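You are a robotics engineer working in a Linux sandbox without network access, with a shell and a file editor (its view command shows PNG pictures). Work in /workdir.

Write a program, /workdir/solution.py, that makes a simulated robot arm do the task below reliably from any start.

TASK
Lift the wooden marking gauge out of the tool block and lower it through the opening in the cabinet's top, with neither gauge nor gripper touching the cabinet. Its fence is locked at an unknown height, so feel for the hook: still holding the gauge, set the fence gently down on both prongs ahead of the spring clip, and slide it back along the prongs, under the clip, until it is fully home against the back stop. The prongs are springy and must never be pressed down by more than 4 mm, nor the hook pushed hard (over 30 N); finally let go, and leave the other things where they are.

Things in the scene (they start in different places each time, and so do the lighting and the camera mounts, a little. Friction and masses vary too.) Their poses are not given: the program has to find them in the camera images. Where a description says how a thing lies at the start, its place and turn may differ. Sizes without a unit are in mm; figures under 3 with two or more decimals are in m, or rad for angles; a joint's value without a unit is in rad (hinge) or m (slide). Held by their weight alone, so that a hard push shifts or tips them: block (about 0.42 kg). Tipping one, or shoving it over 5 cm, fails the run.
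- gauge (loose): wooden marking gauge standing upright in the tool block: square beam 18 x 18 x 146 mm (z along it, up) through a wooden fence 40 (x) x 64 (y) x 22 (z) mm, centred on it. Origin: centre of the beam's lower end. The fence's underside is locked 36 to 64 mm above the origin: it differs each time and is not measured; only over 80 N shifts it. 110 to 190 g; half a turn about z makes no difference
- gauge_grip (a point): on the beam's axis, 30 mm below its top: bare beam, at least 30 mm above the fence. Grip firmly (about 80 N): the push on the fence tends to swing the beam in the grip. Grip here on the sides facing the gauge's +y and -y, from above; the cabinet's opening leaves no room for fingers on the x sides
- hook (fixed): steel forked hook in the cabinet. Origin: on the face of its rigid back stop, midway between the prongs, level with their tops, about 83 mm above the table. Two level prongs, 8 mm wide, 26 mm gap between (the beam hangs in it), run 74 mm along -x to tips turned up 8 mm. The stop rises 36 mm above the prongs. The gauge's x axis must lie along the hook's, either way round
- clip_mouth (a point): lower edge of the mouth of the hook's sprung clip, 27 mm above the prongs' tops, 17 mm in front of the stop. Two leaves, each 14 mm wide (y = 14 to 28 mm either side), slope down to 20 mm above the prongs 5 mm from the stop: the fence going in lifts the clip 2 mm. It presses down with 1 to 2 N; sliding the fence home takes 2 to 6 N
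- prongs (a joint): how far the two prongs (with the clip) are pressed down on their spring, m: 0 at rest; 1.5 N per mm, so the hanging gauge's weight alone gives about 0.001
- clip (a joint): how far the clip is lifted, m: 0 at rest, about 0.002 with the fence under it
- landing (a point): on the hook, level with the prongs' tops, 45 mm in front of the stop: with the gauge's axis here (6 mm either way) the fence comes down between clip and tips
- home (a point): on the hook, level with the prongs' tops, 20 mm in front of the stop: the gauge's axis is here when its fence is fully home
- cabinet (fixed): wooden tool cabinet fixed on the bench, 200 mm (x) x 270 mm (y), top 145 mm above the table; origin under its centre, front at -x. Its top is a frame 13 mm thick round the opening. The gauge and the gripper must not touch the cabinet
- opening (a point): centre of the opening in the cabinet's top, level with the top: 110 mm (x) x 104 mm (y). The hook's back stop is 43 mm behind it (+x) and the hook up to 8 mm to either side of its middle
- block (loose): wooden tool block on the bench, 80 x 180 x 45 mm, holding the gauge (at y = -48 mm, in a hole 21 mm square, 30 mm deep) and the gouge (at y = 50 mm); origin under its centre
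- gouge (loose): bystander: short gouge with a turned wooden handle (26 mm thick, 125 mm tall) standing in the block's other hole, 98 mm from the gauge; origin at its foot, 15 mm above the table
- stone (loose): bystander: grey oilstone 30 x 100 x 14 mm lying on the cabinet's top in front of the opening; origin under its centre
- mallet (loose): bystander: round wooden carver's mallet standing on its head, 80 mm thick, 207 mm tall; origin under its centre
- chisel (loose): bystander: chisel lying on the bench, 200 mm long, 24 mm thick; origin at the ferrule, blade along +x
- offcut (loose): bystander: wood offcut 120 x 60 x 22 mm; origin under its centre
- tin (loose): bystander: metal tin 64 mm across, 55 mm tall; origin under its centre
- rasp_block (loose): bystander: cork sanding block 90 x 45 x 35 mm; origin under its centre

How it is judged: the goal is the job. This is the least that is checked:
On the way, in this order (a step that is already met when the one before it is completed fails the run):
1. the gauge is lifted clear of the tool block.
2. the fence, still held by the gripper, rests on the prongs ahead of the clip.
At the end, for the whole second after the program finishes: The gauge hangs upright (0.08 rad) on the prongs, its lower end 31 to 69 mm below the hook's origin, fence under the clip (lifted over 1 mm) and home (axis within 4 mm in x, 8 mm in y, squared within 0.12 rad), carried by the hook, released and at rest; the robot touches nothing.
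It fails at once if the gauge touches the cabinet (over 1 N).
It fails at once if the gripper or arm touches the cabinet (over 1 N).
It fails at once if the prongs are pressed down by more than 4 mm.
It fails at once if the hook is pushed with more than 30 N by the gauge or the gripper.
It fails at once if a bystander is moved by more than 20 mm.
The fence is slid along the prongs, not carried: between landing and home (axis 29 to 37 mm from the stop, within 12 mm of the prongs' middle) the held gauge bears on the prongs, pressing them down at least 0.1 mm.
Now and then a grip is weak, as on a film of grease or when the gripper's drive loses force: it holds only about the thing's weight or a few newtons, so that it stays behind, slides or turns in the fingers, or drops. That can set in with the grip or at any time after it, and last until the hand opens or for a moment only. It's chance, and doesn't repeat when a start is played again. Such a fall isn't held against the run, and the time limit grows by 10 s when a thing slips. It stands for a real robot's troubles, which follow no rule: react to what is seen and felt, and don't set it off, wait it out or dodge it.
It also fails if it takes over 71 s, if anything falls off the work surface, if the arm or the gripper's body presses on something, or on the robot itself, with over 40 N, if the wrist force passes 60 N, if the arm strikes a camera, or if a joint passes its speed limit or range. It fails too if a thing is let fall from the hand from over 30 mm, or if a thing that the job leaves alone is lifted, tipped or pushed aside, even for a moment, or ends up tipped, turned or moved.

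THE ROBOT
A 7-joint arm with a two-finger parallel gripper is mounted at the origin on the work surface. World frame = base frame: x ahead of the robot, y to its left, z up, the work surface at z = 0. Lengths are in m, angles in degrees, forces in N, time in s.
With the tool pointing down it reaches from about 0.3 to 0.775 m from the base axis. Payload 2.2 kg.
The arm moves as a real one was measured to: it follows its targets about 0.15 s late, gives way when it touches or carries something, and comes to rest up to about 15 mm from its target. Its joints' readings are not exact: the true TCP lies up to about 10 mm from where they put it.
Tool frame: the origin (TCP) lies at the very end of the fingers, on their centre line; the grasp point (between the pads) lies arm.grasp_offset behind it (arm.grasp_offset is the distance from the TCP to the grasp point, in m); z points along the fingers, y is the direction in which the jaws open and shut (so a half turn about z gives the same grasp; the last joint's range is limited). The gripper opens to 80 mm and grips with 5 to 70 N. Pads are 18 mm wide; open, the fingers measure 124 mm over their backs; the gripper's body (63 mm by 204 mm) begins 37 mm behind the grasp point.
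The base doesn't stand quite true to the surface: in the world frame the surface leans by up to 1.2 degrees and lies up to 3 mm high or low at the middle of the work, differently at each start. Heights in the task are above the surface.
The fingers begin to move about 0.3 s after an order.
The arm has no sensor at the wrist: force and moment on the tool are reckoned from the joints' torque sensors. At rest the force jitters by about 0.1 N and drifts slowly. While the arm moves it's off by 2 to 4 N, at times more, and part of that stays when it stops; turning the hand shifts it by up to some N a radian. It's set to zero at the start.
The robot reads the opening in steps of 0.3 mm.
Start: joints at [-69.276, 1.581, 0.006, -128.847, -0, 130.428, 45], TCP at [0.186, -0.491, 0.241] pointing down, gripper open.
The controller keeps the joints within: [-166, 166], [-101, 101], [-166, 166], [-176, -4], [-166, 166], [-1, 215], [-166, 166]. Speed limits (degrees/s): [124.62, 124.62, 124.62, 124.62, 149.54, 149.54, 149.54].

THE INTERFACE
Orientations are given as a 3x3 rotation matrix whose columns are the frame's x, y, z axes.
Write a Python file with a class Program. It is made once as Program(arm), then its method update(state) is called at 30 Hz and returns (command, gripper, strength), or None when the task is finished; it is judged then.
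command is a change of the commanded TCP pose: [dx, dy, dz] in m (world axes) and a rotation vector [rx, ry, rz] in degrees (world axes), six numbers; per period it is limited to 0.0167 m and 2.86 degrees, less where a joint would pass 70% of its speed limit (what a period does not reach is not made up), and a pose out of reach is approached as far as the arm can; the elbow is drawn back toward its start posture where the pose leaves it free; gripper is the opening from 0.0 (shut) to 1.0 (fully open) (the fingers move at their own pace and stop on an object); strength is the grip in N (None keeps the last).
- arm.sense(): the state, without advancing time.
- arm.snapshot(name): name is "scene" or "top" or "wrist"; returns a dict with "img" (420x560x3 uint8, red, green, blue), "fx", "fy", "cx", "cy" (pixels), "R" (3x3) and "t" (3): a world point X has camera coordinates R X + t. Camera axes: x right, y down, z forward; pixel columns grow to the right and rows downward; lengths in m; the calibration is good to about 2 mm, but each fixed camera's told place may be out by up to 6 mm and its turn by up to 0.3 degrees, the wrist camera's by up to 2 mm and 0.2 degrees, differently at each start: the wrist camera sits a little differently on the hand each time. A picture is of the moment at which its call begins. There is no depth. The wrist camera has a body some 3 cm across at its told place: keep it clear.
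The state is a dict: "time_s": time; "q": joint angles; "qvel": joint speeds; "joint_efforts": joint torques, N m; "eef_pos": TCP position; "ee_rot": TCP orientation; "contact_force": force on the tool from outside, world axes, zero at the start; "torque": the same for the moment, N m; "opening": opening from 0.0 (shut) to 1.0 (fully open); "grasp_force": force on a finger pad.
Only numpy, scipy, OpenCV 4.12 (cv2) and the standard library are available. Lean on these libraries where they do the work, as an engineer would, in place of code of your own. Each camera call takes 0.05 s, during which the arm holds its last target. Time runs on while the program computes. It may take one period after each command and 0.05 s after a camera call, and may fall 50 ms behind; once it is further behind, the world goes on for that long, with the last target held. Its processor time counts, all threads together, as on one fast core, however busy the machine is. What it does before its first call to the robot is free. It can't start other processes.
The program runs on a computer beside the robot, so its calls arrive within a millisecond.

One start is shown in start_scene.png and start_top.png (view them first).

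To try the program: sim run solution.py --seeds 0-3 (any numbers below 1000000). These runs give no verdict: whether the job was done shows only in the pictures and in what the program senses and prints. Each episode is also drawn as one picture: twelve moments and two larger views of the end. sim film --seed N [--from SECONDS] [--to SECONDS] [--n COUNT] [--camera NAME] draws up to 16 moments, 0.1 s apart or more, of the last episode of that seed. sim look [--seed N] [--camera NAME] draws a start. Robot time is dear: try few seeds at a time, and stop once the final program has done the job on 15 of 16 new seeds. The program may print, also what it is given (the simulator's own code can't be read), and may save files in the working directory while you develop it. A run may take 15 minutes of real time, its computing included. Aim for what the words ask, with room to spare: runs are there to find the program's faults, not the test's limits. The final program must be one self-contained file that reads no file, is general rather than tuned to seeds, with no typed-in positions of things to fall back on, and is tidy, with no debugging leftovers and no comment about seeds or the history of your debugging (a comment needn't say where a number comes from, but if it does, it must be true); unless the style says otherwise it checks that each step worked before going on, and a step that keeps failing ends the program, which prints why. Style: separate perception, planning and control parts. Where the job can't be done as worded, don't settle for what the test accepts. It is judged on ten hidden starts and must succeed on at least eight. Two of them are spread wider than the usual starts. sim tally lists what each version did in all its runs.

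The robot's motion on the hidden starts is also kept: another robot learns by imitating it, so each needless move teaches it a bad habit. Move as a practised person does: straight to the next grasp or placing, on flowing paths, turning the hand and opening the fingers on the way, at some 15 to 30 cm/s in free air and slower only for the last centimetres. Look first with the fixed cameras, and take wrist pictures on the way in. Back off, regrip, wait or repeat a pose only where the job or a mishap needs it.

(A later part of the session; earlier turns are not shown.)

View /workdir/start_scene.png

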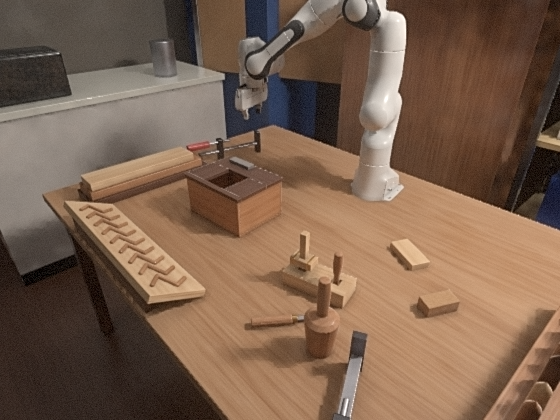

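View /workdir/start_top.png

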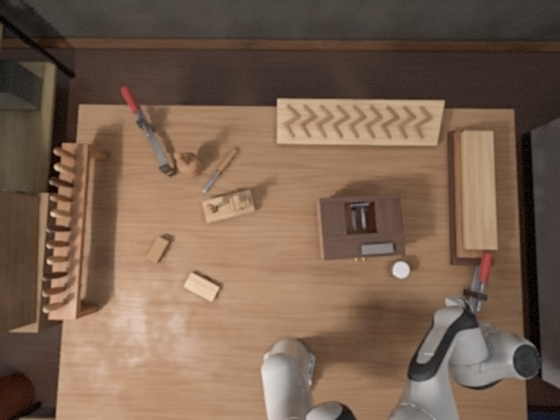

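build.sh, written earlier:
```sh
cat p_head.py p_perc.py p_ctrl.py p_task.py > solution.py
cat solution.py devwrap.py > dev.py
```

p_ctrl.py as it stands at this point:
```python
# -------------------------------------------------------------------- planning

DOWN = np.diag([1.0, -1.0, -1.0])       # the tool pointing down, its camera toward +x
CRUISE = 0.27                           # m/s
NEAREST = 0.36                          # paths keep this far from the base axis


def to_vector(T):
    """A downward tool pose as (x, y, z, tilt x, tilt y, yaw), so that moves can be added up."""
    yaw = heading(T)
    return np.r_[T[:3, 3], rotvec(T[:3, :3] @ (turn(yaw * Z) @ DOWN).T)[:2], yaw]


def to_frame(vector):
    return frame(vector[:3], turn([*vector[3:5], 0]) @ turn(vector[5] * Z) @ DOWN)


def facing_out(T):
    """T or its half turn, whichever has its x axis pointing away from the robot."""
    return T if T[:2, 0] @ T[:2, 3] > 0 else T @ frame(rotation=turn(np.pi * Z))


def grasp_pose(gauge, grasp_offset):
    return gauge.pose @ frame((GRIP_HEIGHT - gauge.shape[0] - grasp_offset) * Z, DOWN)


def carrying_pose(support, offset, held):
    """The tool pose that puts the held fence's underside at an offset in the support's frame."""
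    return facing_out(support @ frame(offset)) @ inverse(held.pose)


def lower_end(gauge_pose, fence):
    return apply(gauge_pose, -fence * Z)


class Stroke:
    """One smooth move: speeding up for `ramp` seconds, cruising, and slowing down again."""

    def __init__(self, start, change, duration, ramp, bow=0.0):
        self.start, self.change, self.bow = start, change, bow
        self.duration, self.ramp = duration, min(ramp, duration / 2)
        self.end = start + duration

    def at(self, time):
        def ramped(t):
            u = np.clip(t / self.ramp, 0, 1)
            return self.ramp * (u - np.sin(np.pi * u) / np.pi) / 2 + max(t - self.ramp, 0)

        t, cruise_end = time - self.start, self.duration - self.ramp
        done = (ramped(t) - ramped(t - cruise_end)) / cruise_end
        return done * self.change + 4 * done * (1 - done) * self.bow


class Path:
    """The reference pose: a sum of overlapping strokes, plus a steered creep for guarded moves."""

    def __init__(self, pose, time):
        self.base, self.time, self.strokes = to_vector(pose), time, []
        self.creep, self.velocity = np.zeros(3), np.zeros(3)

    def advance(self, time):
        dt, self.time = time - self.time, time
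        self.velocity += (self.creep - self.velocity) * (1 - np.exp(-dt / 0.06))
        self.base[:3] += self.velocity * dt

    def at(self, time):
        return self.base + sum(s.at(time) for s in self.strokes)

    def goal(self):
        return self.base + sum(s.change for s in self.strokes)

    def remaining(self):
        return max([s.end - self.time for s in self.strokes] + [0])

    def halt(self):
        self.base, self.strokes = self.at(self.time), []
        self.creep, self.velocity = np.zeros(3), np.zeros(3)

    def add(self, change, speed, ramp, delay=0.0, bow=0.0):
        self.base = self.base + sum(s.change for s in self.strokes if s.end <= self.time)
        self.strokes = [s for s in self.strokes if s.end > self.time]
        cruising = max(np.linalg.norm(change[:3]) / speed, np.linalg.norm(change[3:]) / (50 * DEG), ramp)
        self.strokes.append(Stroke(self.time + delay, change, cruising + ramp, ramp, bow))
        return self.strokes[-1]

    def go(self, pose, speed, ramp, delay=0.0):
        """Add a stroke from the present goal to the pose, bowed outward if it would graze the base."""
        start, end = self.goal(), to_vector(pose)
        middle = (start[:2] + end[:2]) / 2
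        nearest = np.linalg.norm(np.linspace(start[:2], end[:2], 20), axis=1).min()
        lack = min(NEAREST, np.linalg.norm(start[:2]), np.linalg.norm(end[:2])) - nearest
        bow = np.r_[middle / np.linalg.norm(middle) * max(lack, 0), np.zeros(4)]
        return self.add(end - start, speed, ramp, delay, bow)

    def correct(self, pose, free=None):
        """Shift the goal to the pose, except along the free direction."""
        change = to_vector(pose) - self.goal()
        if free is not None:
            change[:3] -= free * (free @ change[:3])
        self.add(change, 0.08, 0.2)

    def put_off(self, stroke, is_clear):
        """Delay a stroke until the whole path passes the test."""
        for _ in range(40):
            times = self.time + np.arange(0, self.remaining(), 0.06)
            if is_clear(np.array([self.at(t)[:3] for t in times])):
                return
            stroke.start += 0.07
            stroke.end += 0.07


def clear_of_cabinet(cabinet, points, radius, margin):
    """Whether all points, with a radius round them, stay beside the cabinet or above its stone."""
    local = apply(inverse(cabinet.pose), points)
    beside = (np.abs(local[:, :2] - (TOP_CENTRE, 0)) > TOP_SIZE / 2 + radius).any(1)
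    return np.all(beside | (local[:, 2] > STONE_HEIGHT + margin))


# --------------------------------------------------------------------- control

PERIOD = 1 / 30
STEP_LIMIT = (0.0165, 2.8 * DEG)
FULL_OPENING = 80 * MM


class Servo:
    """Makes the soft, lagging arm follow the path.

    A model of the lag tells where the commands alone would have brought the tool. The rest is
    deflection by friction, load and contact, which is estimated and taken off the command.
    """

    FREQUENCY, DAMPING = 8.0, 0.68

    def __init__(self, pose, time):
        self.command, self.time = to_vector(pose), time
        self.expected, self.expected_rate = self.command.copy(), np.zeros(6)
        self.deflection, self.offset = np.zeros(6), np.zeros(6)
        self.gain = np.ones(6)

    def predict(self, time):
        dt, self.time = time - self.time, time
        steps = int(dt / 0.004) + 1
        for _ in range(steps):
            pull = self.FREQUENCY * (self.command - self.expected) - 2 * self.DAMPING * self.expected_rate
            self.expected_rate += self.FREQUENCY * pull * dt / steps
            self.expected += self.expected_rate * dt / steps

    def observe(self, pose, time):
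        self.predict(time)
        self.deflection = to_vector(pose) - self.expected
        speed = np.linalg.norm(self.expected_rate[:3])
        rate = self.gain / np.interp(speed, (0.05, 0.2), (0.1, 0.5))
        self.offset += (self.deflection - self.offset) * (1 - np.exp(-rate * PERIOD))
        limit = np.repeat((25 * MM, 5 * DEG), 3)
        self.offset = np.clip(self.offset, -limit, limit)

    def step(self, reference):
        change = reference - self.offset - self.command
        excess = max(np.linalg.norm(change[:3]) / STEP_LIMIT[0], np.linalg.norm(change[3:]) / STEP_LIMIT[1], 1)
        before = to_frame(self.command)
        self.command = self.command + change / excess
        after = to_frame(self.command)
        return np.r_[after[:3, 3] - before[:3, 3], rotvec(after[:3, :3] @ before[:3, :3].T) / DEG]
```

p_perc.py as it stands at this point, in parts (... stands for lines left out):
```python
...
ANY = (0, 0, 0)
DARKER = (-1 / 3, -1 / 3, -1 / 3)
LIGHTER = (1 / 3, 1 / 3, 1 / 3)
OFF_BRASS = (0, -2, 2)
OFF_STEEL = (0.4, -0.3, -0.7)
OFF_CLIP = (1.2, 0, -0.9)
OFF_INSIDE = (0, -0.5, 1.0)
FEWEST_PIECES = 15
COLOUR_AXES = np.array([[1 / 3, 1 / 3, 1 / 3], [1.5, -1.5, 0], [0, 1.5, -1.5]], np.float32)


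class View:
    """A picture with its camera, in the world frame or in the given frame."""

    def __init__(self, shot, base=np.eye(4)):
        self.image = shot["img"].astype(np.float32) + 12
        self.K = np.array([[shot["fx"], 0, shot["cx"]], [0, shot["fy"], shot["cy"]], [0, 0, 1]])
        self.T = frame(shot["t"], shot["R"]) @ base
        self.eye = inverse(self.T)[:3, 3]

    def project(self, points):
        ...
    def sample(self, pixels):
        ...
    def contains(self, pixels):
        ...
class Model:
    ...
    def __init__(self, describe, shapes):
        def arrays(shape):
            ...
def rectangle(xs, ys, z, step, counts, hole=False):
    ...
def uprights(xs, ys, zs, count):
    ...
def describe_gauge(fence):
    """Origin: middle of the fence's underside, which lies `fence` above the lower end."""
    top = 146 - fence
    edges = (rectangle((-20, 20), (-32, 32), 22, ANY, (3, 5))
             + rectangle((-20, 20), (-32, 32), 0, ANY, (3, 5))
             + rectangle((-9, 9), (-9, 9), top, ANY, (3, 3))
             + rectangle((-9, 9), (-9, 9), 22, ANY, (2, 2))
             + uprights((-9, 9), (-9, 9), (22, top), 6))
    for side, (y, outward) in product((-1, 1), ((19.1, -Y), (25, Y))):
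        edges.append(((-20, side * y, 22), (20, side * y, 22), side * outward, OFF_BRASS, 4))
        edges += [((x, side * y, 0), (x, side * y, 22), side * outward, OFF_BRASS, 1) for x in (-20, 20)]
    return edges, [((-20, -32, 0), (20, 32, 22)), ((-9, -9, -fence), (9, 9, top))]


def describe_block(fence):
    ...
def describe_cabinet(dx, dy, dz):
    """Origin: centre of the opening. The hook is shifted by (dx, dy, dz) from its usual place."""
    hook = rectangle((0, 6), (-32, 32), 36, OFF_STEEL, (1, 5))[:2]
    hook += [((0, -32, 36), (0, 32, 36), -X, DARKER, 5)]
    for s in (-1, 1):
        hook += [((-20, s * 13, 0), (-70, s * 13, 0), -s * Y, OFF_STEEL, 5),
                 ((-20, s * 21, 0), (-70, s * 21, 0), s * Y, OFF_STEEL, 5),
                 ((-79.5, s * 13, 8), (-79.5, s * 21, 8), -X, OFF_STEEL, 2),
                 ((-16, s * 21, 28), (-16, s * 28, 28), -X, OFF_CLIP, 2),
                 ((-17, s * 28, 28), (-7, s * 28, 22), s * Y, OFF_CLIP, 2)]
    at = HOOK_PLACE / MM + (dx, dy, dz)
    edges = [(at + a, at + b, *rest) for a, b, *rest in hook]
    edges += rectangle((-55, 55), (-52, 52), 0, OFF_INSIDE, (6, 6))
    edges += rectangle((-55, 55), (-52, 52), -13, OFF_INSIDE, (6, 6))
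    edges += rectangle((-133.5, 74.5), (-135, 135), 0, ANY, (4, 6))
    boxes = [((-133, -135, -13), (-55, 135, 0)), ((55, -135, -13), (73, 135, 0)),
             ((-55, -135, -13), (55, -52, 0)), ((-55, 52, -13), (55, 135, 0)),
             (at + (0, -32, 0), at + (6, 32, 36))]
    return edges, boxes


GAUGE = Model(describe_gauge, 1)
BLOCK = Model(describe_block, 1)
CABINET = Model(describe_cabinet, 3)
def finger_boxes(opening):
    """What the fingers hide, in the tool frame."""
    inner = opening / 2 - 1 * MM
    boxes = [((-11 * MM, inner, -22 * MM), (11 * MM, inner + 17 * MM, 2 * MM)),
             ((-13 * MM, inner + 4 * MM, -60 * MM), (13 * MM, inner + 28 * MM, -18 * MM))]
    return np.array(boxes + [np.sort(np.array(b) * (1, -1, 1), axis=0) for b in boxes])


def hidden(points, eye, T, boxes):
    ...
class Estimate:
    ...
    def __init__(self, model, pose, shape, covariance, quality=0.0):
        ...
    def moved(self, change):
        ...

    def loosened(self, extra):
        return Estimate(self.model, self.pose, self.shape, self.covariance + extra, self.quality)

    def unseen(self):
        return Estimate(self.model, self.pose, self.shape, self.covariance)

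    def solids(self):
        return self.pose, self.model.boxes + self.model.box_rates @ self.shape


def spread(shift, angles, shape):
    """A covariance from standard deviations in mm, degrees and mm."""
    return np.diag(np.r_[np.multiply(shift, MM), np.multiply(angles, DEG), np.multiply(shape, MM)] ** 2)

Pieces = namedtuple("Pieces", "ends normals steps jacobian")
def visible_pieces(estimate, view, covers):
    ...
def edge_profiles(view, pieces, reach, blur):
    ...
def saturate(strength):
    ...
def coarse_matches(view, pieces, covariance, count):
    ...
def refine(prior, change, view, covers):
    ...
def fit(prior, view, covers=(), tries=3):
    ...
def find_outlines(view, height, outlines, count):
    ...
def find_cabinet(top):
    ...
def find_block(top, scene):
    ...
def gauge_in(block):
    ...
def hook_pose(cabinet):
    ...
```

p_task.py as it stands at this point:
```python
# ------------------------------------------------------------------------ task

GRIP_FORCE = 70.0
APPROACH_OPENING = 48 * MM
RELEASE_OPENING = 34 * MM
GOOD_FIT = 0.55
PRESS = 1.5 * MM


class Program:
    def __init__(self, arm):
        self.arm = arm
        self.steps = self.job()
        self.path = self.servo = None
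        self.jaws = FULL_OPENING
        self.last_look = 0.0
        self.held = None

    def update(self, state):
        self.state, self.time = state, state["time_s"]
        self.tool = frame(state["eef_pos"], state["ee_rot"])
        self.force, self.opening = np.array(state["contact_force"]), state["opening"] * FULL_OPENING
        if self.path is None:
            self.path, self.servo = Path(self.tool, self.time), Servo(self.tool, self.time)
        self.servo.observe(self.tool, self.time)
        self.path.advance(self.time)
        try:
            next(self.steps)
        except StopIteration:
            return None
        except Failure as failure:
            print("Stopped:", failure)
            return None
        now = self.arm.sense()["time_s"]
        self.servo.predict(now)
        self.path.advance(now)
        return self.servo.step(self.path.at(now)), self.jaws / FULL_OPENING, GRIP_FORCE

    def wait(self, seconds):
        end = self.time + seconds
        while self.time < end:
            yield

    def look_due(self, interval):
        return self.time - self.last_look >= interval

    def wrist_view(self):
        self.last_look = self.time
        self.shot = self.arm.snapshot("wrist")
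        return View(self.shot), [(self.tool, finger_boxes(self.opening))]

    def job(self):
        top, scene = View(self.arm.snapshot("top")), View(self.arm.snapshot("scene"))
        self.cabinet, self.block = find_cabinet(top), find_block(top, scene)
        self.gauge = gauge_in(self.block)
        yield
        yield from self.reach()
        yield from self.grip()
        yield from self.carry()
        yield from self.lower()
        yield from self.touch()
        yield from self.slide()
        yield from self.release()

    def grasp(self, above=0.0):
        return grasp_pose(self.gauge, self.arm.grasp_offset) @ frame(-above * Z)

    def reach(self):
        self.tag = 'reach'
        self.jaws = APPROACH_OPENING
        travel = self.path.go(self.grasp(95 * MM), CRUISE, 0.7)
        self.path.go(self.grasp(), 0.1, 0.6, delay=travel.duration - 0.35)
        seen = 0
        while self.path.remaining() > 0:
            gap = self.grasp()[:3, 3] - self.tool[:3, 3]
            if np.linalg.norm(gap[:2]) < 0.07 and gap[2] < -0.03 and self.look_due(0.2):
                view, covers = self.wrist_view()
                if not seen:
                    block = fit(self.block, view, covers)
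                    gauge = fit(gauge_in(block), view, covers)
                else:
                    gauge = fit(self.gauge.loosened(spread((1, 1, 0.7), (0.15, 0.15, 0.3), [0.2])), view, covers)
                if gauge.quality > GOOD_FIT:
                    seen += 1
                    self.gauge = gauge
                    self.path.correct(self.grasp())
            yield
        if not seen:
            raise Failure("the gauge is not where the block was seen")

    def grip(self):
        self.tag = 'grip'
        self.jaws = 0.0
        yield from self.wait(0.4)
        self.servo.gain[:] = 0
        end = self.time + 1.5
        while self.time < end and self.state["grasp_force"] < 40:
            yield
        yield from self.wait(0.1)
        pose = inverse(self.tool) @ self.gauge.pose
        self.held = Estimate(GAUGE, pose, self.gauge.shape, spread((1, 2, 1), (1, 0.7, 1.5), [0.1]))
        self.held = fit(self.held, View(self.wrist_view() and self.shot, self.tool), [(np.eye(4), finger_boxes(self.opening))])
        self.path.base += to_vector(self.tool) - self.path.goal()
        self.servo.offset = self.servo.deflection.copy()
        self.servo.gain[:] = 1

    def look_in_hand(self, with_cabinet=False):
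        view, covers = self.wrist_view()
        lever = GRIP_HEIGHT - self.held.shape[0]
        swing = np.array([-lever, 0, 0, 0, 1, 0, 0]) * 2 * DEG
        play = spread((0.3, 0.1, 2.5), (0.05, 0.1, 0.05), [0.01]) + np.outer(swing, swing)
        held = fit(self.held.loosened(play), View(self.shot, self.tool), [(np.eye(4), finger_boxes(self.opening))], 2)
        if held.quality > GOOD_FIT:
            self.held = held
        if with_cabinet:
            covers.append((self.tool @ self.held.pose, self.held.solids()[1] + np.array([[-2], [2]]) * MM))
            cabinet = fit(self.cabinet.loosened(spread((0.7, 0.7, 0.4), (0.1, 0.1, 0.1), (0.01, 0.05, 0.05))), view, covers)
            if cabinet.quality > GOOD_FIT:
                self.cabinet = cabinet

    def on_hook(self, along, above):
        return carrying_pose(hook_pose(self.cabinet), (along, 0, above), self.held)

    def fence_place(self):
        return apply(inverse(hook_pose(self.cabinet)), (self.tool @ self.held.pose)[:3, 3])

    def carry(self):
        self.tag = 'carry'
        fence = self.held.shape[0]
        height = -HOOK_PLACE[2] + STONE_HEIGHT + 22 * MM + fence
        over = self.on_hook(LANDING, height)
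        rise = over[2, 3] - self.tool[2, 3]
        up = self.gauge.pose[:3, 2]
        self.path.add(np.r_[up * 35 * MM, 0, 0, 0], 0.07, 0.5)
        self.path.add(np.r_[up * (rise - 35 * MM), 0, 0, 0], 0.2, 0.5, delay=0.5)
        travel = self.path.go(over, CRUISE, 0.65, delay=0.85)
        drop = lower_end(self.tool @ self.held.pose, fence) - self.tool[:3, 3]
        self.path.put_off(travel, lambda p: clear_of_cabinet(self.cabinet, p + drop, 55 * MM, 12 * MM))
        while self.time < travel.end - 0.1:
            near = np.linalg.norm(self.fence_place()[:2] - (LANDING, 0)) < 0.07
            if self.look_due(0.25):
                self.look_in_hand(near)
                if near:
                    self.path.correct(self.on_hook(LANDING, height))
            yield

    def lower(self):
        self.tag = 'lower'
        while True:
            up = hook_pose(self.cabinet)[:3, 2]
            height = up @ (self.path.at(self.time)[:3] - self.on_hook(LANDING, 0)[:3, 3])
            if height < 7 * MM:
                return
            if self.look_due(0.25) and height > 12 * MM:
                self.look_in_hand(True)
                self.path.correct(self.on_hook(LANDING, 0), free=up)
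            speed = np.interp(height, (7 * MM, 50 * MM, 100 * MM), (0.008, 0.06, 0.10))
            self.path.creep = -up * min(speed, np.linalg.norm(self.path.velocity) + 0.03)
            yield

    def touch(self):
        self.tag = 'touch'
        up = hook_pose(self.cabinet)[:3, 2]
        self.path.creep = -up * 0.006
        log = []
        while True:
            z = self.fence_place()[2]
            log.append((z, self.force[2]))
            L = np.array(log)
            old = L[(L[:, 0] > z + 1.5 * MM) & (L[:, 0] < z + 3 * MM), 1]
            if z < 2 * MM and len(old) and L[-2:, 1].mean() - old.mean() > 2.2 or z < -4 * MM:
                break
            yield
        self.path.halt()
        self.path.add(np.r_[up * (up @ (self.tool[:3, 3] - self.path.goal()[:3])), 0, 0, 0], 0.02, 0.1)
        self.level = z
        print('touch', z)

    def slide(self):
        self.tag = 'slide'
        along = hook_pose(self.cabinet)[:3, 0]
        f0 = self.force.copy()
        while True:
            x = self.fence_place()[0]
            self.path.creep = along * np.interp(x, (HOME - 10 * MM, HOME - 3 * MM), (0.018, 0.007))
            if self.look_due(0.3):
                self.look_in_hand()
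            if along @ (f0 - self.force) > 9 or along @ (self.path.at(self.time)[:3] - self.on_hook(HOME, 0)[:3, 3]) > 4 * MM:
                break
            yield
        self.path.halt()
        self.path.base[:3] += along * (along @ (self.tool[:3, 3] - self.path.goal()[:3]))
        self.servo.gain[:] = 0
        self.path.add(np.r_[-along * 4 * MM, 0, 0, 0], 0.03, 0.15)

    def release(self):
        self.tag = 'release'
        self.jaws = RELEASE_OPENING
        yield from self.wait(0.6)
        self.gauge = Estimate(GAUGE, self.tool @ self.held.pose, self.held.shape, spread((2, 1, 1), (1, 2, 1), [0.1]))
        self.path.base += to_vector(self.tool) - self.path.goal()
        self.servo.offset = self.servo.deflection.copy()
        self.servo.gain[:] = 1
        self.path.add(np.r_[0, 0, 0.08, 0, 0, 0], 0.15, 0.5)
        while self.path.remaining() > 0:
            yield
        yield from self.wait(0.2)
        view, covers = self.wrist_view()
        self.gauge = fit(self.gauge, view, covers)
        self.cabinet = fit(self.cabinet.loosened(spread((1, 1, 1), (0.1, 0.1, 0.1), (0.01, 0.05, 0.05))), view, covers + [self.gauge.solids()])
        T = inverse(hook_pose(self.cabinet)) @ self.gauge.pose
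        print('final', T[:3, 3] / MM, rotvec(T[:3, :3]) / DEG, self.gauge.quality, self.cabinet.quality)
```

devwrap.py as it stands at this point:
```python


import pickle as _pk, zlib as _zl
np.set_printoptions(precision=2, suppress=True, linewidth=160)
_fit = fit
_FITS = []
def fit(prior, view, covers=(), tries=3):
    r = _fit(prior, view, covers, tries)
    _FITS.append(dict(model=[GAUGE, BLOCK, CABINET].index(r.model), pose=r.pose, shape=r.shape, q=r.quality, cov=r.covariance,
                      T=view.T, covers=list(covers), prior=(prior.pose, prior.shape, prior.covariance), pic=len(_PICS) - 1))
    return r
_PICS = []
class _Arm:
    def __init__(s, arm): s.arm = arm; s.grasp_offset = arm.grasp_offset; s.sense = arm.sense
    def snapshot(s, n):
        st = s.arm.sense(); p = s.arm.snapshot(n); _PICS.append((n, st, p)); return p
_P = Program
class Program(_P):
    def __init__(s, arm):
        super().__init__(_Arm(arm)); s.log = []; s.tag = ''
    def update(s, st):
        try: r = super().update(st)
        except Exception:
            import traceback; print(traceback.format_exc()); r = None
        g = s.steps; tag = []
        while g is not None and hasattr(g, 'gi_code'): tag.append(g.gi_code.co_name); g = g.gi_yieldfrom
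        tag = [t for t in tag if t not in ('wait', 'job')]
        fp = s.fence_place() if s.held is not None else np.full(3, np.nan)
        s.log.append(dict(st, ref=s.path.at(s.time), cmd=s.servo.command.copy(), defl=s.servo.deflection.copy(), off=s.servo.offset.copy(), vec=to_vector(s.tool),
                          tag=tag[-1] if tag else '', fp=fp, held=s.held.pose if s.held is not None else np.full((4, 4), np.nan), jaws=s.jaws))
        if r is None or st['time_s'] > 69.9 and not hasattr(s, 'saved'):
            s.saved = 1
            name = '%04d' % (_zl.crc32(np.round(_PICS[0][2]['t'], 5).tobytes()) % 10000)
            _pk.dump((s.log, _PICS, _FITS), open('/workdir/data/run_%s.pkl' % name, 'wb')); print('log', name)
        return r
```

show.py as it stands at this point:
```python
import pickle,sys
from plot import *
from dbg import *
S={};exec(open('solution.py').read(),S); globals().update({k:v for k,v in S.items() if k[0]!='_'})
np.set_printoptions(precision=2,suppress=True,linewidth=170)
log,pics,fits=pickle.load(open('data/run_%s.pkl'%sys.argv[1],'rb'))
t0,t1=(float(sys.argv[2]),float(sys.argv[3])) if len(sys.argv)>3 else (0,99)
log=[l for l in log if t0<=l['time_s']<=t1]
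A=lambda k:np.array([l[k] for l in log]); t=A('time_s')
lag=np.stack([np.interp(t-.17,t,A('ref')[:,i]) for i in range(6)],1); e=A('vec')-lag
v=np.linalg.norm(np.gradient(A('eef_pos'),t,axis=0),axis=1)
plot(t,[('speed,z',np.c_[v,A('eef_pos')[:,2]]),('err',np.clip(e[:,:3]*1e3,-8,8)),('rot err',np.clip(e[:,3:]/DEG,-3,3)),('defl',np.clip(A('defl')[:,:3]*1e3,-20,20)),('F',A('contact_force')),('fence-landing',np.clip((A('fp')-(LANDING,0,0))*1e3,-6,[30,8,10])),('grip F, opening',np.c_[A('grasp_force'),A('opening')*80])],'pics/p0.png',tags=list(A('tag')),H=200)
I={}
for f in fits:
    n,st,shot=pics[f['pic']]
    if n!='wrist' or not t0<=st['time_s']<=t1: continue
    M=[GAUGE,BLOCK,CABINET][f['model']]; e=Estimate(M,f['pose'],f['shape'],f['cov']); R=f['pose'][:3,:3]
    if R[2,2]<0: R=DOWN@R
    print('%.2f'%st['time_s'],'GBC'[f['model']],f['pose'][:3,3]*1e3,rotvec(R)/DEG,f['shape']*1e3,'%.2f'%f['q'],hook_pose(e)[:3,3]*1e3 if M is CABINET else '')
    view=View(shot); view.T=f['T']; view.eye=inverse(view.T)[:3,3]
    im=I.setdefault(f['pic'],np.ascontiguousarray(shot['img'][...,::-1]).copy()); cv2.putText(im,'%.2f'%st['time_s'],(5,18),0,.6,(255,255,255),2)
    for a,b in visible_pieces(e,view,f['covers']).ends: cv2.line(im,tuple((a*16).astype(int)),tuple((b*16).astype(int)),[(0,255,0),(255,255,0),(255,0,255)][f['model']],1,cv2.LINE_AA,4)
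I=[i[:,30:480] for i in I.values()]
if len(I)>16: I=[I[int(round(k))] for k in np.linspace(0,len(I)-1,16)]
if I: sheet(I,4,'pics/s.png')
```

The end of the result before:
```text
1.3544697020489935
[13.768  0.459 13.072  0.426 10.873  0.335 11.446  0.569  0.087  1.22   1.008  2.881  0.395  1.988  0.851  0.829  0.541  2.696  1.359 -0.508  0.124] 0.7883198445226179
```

```bash
cd /workdir; python3 - <<'E'
s=open('p_ctrl.py').read()
a=s.index('PERIOD = 1 / 30')
s=s[:a]+'''PERIOD = 1 / 30
SNAPSHOT_TIME = 0.05
STEP_LIMIT = (0.0165, 2.8 * DEG)
FULL_OPENING = 80 * MM
LINKS = ((0, 0.333, 0), (0, 0, -90), (0, 0.316, 90), (0.0825, 0, 90),
         (-0.0825, 0.384, -90), (0, 0, 90), (0.088, 0, 90))     # a, d, alpha of each joint
FLANGE = 0.112                                                  # behind the TCP


def jacobian(joints, point):
    T, columns = np.eye(4), []
    for (a, d, alpha), angle in zip(LINKS, joints):
        T = T @ frame(a * X, turn(alpha * DEG * X)) @ frame(d * Z, turn(angle * DEG * Z))
        columns.append(np.r_[np.cross(T[:3, 2], point - T[:3, 3]), T[:3, 2]])
    return np.array(columns).T


class Servo:
    """Makes the soft, lagging arm follow the path.

    Friction of the shoulder, elbow and wrist is fed forward. A model of the lag tells where the
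    tool should then be; the rest is deflection by load and contact, and is taken off the command.
    """

    DELAY, FREQUENCY, DAMPING = 0.08, 12.0, 0.5
    JOINT_SPRINGS = np.diag([40, 30, 50, 25, 35, 25, 10])
    FLANGE_SPRINGS = np.diag([1200, 1200, 1200, 15, 15, 15])
    FRICTION = np.array([0, 1.7, 0, 1.5, 0, 0.75, 0])

    def __init__(self, pose, time):
        self.command, self.time = to_vector(pose), time
        self.reference = self.command.copy()
        self.sent = deque([(time, self.command)])
        self.expected, self.expected_rate = self.command.copy(), np.zeros(6)
        self.deflection, self.offset = np.zeros(6), np.zeros(6)
        self.directions, self.lead = np.zeros(7), np.zeros(6)
        self.stiff = True

    def observe(self, pose, joints, time):
        steps = int((time - self.time) / 0.004) + 1
        dt = (time - self.time) / steps
        for _ in range(steps):
            self.time += dt
            while len(self.sent) > 1 and self.sent[1][0] <= self.time - self.DELAY:
                self.sent.popleft()
            pull = self.FREQUENCY * (self.sent[0][1] - self.expected) - 2 * self.DAMPING * self.expected_rate
            self.expected_rate += self.FREQUENCY * pull * dt
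            self.expected += self.expected_rate * dt
        self.deflection = to_vector(pose) - self.expected
        if self.stiff:
            settling = np.interp(np.linalg.norm(self.expected_rate[:3]), (0.05, 0.2), (0.12, 0.5))
            self.offset += (self.deflection - self.offset) * (1 - np.exp(-PERIOD / settling))
            limit = np.repeat((25 * MM, 5 * DEG), 3)
            self.offset = np.clip(self.offset, -limit, limit)
        self.at_tool = jacobian(joints, pose[:3, 3])
        at_flange = jacobian(joints, apply(pose, -FLANGE * Z))
        self.springs = self.JOINT_SPRINGS + at_flange.T @ self.FLANGE_SPRINGS @ at_flange

    def accept(self, pose):
        """Take the pose that the tool has come to as the reference, without moving it."""
        change = to_vector(pose) - self.reference
        self.reference, self.offset, self.stiff = to_vector(pose), self.offset + change, True

    def step(self, reference, time):
        travel = np.linalg.pinv(self.at_tool) @ (reference - self.reference)
        self.reference = reference
        self.directions = np.clip(self.directions + travel / (0.08 * DEG), -1, 1)
        lead = self.at_tool @ np.linalg.solve(self.springs, self.FRICTION * self.directions)
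        self.lead += 0.6 * (lead - self.lead)
        change = reference - self.offset + self.lead - self.command
        excess = max(np.linalg.norm(change[:3]) / STEP_LIMIT[0], np.linalg.norm(change[3:]) / STEP_LIMIT[1], 1)
        before = to_frame(self.command)
        self.command = self.command + change / excess
        after = to_frame(self.command)
        self.sent.append((time, self.command - self.lead))
        return np.r_[after[:3, 3] - before[:3, 3], rotvec(after[:3, :3] @ before[:3, :3].T) / DEG]


class Touch:
    """The load under the fence in a slow descent, from the force reading and the arm's deflection.

    Both wander as the arm moves, so each is compared with what it was a little higher up.
    """

    ARM_STIFFNESS = 1200.0

    def __init__(self):
        self.heights, self.loads = [], []

    def load(self, height, force, deflection):
        self.heights.append(height)
        self.loads.append(0.4 * force + 0.6 * self.ARM_STIFFNESS * deflection)
        above = np.array(self.heights) - height
        free = np.array(self.loads)[(above > 1.2 * MM) & (above < 2.7 * MM)]
        return np.mean(self.loads[-2:]) - np.median(free) if len(free) > 2 else 0.0


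'''
s=s.replace('''    def halt(self):
        self.base, self.strokes = self.at(self.time), []
        self.creep, self.velocity = np.zeros(3), np.zeros(3)
''','''    def rest_at(self, vector):
        self.base, self.strokes = vector.copy(), []
        self.creep, self.velocity = np.zeros(3), np.zeros(3)

    def brake(self):
        """Give up the planned strokes and coast to a stop."""
        velocity = (self.at(self.time) - self.at(self.time - 0.01))[:3] / 0.01 + self.velocity
        self.rest_at(self.at(self.time))
        self.velocity = velocity

    def steer(self, direction, room, top_speed, end_speed=0.0):
        """Creep along a direction, slowing to the end speed within the room that is left."""
        speed = self.velocity @ direction
        allowed = np.sqrt(end_speed ** 2 + 2 * 0.07 * max(room - 0.12 * speed, 0))
        self.creep = direction * min(allowed, top_speed, speed + 0.025)
''')
s=s.replace("return self.base + sum(s.change for s in self.strokes)\n","return self.base + sum(s.change for s in self.strokes)\n",1)
open('p_ctrl.py','w').write(s)

s=open('p_perc.py').read()
s=s.replace('''             + uprights((-9, 9), (-9, 9), (22, top), 6))''','''             + rectangle((-9, 9), (-9, 9), -fence, ANY, (3, 3))
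             + uprights((-9, 9), (-9, 9), (22, top), 8)
             + uprights((-9, 9), (-9, 9), (-fence, 0), 4))''')
s=s.replace('''             (at + (0, -32, 0), at + (6, 32, 36))]
''','''             (at + (0, -32, 0), at + (6, 32, 36)), (at + (-4, -30, 22), at + (0, 30, 33)),
             (at + (-15, -27, 22), at + (0, -14, 26)), (at + (-15, 14, 22), at + (0, 27, 26))]
''')
s=s.replace('''    def solids(self):
        return self.pose, self.model.boxes + self.model.box_rates @ self.shape
''','''    def placed(self, T):
        """The same estimate in another frame."""
        return Estimate(self.model, T @ self.pose, self.shape, self.covariance, self.quality)

    def solids(self, margin=0.0):
        return self.pose, self.model.boxes + self.model.box_rates @ self.shape + [[-margin], [margin]]
''')
s=s.replace('''    """A picture with its camera, in the world frame or in the given frame."""

    def __init__(self, shot, base=np.eye(4)):''','''    """A picture with its camera."""

    def __init__(self, shot):''').replace('frame(shot["t"], shot["R"]) @ base','frame(shot["t"], shot["R"])')
s=s.replace('''    inner = opening / 2 - 1 * MM
    boxes = [((-11 * MM, inner, -22 * MM), (11 * MM, inner + 17 * MM, 2 * MM)),''','''    inner = opening / 2 + 1.5 * MM
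    boxes = [((-10 * MM, inner, -22 * MM), (10 * MM, inner + 15 * MM, 1 * MM)),''')
s+='''def slip_spread(held, slide, swing):
    """How a gauge may move between the pads: along the beam (mm) and about the pads (degrees)."""
    about_pads = np.array([held.shape[0] - GRIP_HEIGHT, 0, 0, 0, 1, 0, 0]) * swing * DEG
    return spread((0.2 * slide, 0.2, slide), (0.1, 0.1, 0.1), [0.01]) + np.outer(about_pads, about_pads)


def image_shift(before, after, view, covers):
    """How far the edges of two estimates lie apart in a view, in pixels."""
    change = inverse(before.pose) @ after.pose
    change = np.r_[change[:3, 3], rotvec(change[:3, :3]), after.shape - before.shape]
    return np.sqrt(np.mean((visible_pieces(before, view, covers).jacobian @ change) ** 2))


'''
open('p_perc.py','w').write(s)
E
cat > p_task.py <<'E'
# ------------------------------------------------------------------------ task

GRIP_FORCE = 70.0
APPROACH_OPENING = 48 * MM
RELEASE_OPENING = 32 * MM       # leaves the fingers clear of the opening's sides
GOOD_FIT = 0.55
PRESS = 1.7 * MM                # how far the prongs are pressed down in the slide
ATTEMPTS = 5


class Slip(Exception):
    """The gauge is no longer held well enough to go on."""


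class Program:
    def __init__(self, arm):
        self.arm = arm
        self.steps = self.job()
        self.path = self.servo = None
        self.cabinet = self.block = None
        self.gauge = None           # in the world frame
        self.held = None            # in the tool frame
        self.jaws = FULL_OPENING
        self.last_look, self.about_to_look = -np.inf, False

    def update(self, state):
        self.state, self.time = state, state["time_s"]
        self.tool = frame(state["eef_pos"], state["ee_rot"])
        self.force = np.array(state["contact_force"])
        self.opening = state["opening"] * FULL_OPENING
        if self.path is None:
            self.path, self.servo = Path(self.tool, self.time), Servo(self.tool, self.time)
        self.servo.observe(self.tool, state["q"], self.time)
        self.path.advance(self.time)
        try:
            next(self.steps)
        except StopIteration:
            return None
        except Failure as failure:
            print("Stopped:", failure)
            return None
        now = self.arm.sense()["time_s"]
        self.path.advance(now)
        # A command that stands through a picture aims at the middle of that longer wait.
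        reference = self.path.at(now + self.about_to_look * SNAPSHOT_TIME / 2)
        return self.servo.step(reference, now), self.jaws / FULL_OPENING, GRIP_FORCE

    def job(self):
        top, scene = View(self.arm.snapshot("top")), View(self.arm.snapshot("scene"))
        self.cabinet, self.block = find_cabinet(top), find_block(top, scene)
        self.gauge = gauge_in(self.block)
        yield
        yield from self.reach()
        for _ in range(ATTEMPTS):
            try:
                on_hook = self.gauge_place()[0] is not None
                yield from self.grip()
                if not on_hook:
                    yield from self.carry()
                    yield from self.lower()
                    yield from self.touch()
                yield from self.slide()
            except Slip as slip:
                print("Slip:", slip)
            yield from self.release()
            return

    # Helpers

    def gauge_place(self):
        return [None]

    def wait(self, seconds):
        end = self.time + seconds
        while self.time < end:
            yield

    def finish_move(self):
        while self.path.remaining() > 0:
            yield

    def look_due(self, interval):
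        return self.time - self.last_look >= interval

    def look(self):
        """A wrist picture, and what the fingers hide in it."""
        self.about_to_look = True
        yield
        self.about_to_look, self.last_look = False, self.time
        return View(self.arm.snapshot("wrist")), [(self.tool, finger_boxes(self.opening))]

    def stay(self):
        self.servo.accept(self.tool)
        self.path.rest_at(to_vector(self.tool))

    def grasp(self, above=0.0):
        return grasp_pose(self.gauge, self.arm.grasp_offset) @ frame(-above * Z)

    def on_hook(self, along, above):
        return carrying_pose(hook_pose(self.cabinet), (along, 0, above), self.held)

    def fence_place(self, tool=None):
        """The middle of the held fence's underside, in the hook's frame."""
        tool = self.tool if tool is None else tool
        return apply(inverse(hook_pose(self.cabinet)), (tool @ self.held.pose)[:3, 3])

    def planned_place(self):
        return self.fence_place(to_frame(self.path.at(self.path.time)))

    def see_held(self, view, covers):
        """Follow the gauge in the fingers. Returns whether it has moved there."""
        if self.opening < BEAM_WIDTH - 4 * MM:
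            raise Slip("the fingers are empty")
        covers = covers + [self.cabinet.solids(1.5 * MM)]
        before = self.held.placed(self.tool)
        after = fit(before.loosened(slip_spread(before, 2, 1.5)), view, covers, 1)
        if after.quality < GOOD_FIT + 0.1:
            wider = fit(before.loosened(slip_spread(before, 9, 6)), view, covers, 4)
            after = wider if wider.quality > after.quality + 0.1 else after
        if after.quality < GOOD_FIT or image_shift(before, after, view, covers) < 1.3:
            return False
        self.held = after.placed(inverse(self.tool))
        print("moved", self.time, self.held.pose[:3, 3] / MM, rotvec(DOWN @ self.held.pose[:3, :3]) / DEG, after.quality)
        return True

    def see_cabinet(self, view, covers):
        drift = spread((0.7, 0.7, 0.4), (0.1, 0.1, 0.1), (0.01, 0.05, 0.05))
        cabinet = fit(self.cabinet.loosened(drift), view, covers, 1 if self.cabinet.quality else 4)
        if cabinet.quality > GOOD_FIT:
            self.cabinet = cabinet

    # Steps

    def reach(self):
        """Go to the gauge in the block, correcting the aim from wrist pictures on the way in."""
        self.jaws = APPROACH_OPENING
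        travel = self.path.go(self.grasp(100 * MM), CRUISE, 0.7)
        self.path.go(self.grasp(), 0.12, 0.75, delay=travel.duration - 0.5)
        while self.path.remaining() > 0.15:
            gap = self.grasp()[:3, 3] - self.tool[:3, 3]
            if np.linalg.norm(gap[:2]) < 0.07 and gap[2] < -0.025 and self.look_due(0.2):
                view, covers = yield from self.look()
                if self.gauge.quality:
                    gauge = fit(self.gauge.loosened(spread((1, 1, 0.7), (0.15, 0.15, 0.3), [0.2])), view, covers)
                else:
                    gauge = fit(gauge_in(fit(self.block, view, covers)), view, covers)
                if gauge.quality > GOOD_FIT:
                    self.gauge = gauge
                    self.path.correct(self.grasp())
            if not self.gauge.quality and gap[2] > -0.065:
                raise Failure("the gauge is not where the block was seen")
            yield

    def grip(self):
        self.jaws = 0.0
        yield from self.wait(0.45)
        self.servo.stiff = False
        end = self.time + 1.0
        while self.time < end and self.state["grasp_force"] < 0.5 * GRIP_FORCE:
            yield
        view, covers = yield from self.look()
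        self.stay()
        if abs(self.opening - BEAM_WIDTH) > 3 * MM:
            raise Slip("the fingers did not close on the beam")
        # The pads square the beam and centre it between them.
        x, _, z = apply(inverse(self.tool), self.gauge.pose[:3, 3])
        swing = rotvec(DOWN @ self.tool[:3, :3].T @ self.gauge.pose[:3, :3])[1]
        guess = Estimate(GAUGE, self.tool @ frame((x, 0, z), DOWN @ turn(swing * Y)), self.gauge.shape,
                         spread((1, 1.5, 0.7), (0.2, 0.6, 0.3), [0.3]))
        self.held = fit(guess, view, covers + [self.cabinet.solids(1.5 * MM)]).placed(inverse(self.tool))

    def carry(self):
        """Draw the gauge out of its hole and bring it over the opening."""
        fence = self.held.shape[0]
        height = -HOOK_PLACE[2] + STONE_HEIGHT + 22 * MM + fence
        over = self.on_hook(LANDING, height)
        rise = np.r_[self.gauge.pose[:3, 2], 0, 0, 0]
        self.path.add(rise * 40 * MM, 0.08, 0.45)
        self.path.add(rise * (over[2, 3] - self.tool[2, 3] - 40 * MM), 0.2, 0.5, delay=0.45)
        travel = self.path.go(over, CRUISE, 0.65, delay=0.85)
        drop = lower_end(self.tool @ self.held.pose, fence) - self.tool[:3, 3]
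        self.path.put_off(travel, lambda p: clear_of_cabinet(self.cabinet, p + drop, 55 * MM, 12 * MM))
        while np.linalg.norm(self.fence_place()[:2] - (LANDING, 0)) > 0.09:
            if self.look_due(0.3):
                self.see_held(*(yield from self.look()))
            yield

    def lower(self):
        """Bring the fence to just above the landing; each narrow place is entered only in line."""
        fence = self.held.shape[0]
        end = self.time + 8
        while (height := self.planned_place()[2]) > 5 * MM:
            if self.time > end:
                raise Failure("the gauge could not be lined up with the hook")
            up = hook_pose(self.cabinet)[:3, 2]
            if self.look_due(0.25) and height > 10 * MM:
                view, covers = yield from self.look()
                self.see_held(view, covers)
                self.see_cabinet(view, covers + [self.held.placed(self.tool).solids(2 * MM)])
                self.path.correct(self.on_hook(LANDING, 0), free=up)
            gauge = inverse(hook_pose(self.cabinet)) @ self.tool @ self.held.pose
            miss = max(np.abs(p[:2] - (LANDING, 0)).max() for p in (gauge[:3, 3], lower_end(gauge, fence)))
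            if not self.cabinet.quality or miss > 35 * MM:
                self.path.steer(-up, 0, 0)
            elif miss > 2.5 * MM and height > fence:
                self.path.steer(-up, height - max(fence + 10 * MM, 8 * MM - HOOK_PLACE[2]), 0.12)
            else:
                self.path.steer(-up, height - 5 * MM, 0.12, 0.005)
            yield

    def touch(self):
        """Feel for the prongs, and stop with the fence pressing them down a little."""
        up = hook_pose(self.cabinet)[:3, 2]
        feel = Touch()
        self.path.creep = -up * 0.005
        while True:
            height = self.fence_place()[2]
            load = feel.load(height, up @ self.force, up @ self.servo.deflection[:3])
            if load > 1.2 and height < 2.5 * MM:
                break
            if height < -5 * MM:
                raise Slip("the prongs are not felt where they were seen")
            yield
        contact = height + load / PRONG_STIFFNESS
        print("contact", contact / MM)
        self.path.rest_at(self.path.at(self.time))
        self.path.base[:3] += up * (contact - PRESS - self.planned_place()[2])

    def slide(self):
        """Slide the fence level along the prongs until the stop holds it."""
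        along = hook_pose(self.cabinet)[:3, 0]
        unloaded, trail = along @ self.force, deque()
        while True:
            if self.look_due(0.25):
                if self.see_held(*(yield from self.look())):
                    raise Slip("the gauge turned in the fingers")
            x = self.fence_place()[0]
            trail.append((self.time, x))
            while trail[0][0] < self.time - 0.25:
                trail.popleft()
            ahead = self.planned_place()[0] - x
            if x > HOME - 3 * MM and x - trail[0][1] < 0.5 * MM and ahead > 2 * MM:
                return
            if unloaded - along @ self.force > 14 or x > HOME + 4 * MM:
                raise Slip("the fence does not slide home")
            self.path.steer(along, HOME - 2 * MM - self.planned_place()[0], 0.018, 0.008)
            yield

    def release(self):
        self.jaws = RELEASE_OPENING
        self.servo.stiff = False
        self.path.brake()
        self.path.add(np.r_[-hook_pose(self.cabinet)[:3, 0] * 3 * MM, 0, 0, 0], 0.03, 0.15)
        while self.opening < RELEASE_OPENING - 5 * MM:
            yield
        self.gauge = Estimate(GAUGE, self.tool @ self.held.pose, self.held.shape, spread((2, 1, 1), (1, 2, 1), [0.1]))
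        self.stay()
        self.path.add(np.r_[0, 0, 0.07, 0, 0, 0], 0.15, 0.45)
        yield from self.finish_move()
        view, covers = yield from self.look()
        self.see_cabinet(view, covers + [self.gauge.solids(2 * MM)])
        self.gauge = fit(self.gauge, view, covers + [self.cabinet.solids(1 * MM)])
        T = inverse(hook_pose(self.cabinet)) @ self.gauge.pose
        print('final', T[:3, 3] / MM, rotvec(T[:3, :3]) / DEG, self.gauge.quality, self.cabinet.quality)
E
python3 - <<'E'
s=open('/workdir/devwrap.py').read()
s=s.replace("('wait', 'job')","('wait', 'job', 'look', 'finish_move')").replace("T=view.T,","T=view.T, tool=frame(_PICS[-1][1]['eef_pos'],_PICS[-1][1]['ee_rot']),").replace("jaws=s.jaws","jaws=s.jaws, lead=s.servo.lead.copy()")
open('/workdir/devwrap.py','w').write(s)
s=open('/workdir/show.py').read()
s=s.replace("R=f['pose'][:3,:3]\n","P=f['pose']\n    if M is GAUGE and st['opening']<.25: P=inverse(f['tool'])@P\n    R=P[:3,:3]\n").replace("f['pose'][:3,3]*1e3","P[:3,3]*1e3")
open('/workdir/show.py','w').write(s)
E
sh build.sh; sim run dev.py --seeds 0-2,4
```

```text
seed 0: ran (16.58 s, 0.2 s of it while the program computed)
  peaks (forces smoothed over 0.04 s; joint_speed as a share of its limit): {'wrist_N': 4.66, 'joint_speed': 0.31}
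  printed:
    contact -2.8235535003348096
    final [-20.55   0.    -2.34] [0.6  0.71 0.61] 0.7407407407407407 0.851063829787234
    log 3875
seed 1: ran (16.77 s, 0.18 s of it while the program computed)
  peaks (forces smoothed over 0.04 s; joint_speed as a share of its limit): {'wrist_N': 4.94, 'joint_speed': 0.28}
  printed:
    moved 5.6833 [-4.48 -1.55 61.69] [0.09 1.92 0.18] 0.5892857142857143
    moved 6.0333 [-1.59 -1.59 62.02] [ 0.2  -0.3   0.24] 0.7833333333333333
    moved 9.4167 [-3.96 -1.59 61.04] [0.24 1.59 0.3 ] 0.6949152542372882
    moved 9.7 [-0.99 -1.58 61.45] [ 0.26 -0.6   0.36] 0.9
    contact -0.6432247217420358
    final [-20.1   -0.31  -1.63] [0.41 0.36 0.26] 0.8333333333333334 0.8636363636363636
    log 2663
seed 2: ran (16.42 s, 0.21 s of it while the program computed)
  peaks (forces smoothed over 0.04 s; joint_speed as a share of its limit): {'wrist_N': 4.44, 'joint_speed': 0.24}
  printed:
    contact -0.7141909954143053
    final [-19.57  -1.11  -0.47] [0.41 0.17 1.12] 0.7592592592592593 0.6666666666666666
    log 3881
seed 4: ran (17.71 s, 0.19 s of it while the program computed)
  peaks (forces smoothed over 0.04 s; joint_speed as a share of its limit): {'wrist_N': 2.76, 'joint_speed': 0.43}
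  printed:
    contact -1.1930259035907456
    moved 14.875 [-12.1    0.23  41.84] [ 0.1  11.99 -0.08] 0.5833333333333334
    Slip: the gauge turned in the fingers
    final [-30.53  -0.24  -1.63] [0.31 7.31 0.29] 0.7321428571428571 0.8055555555555556
    log 9210
seed 0 drawn, picture: /workdir/pics/film_19_0.png
seed 1 drawn, picture: /workdir/pics/film_19_1.png
seed 2 drawn, picture: /workdir/pics/film_19_2.png
seed 4 drawn, picture: /workdir/pics/film_19_4.png
4 run
```

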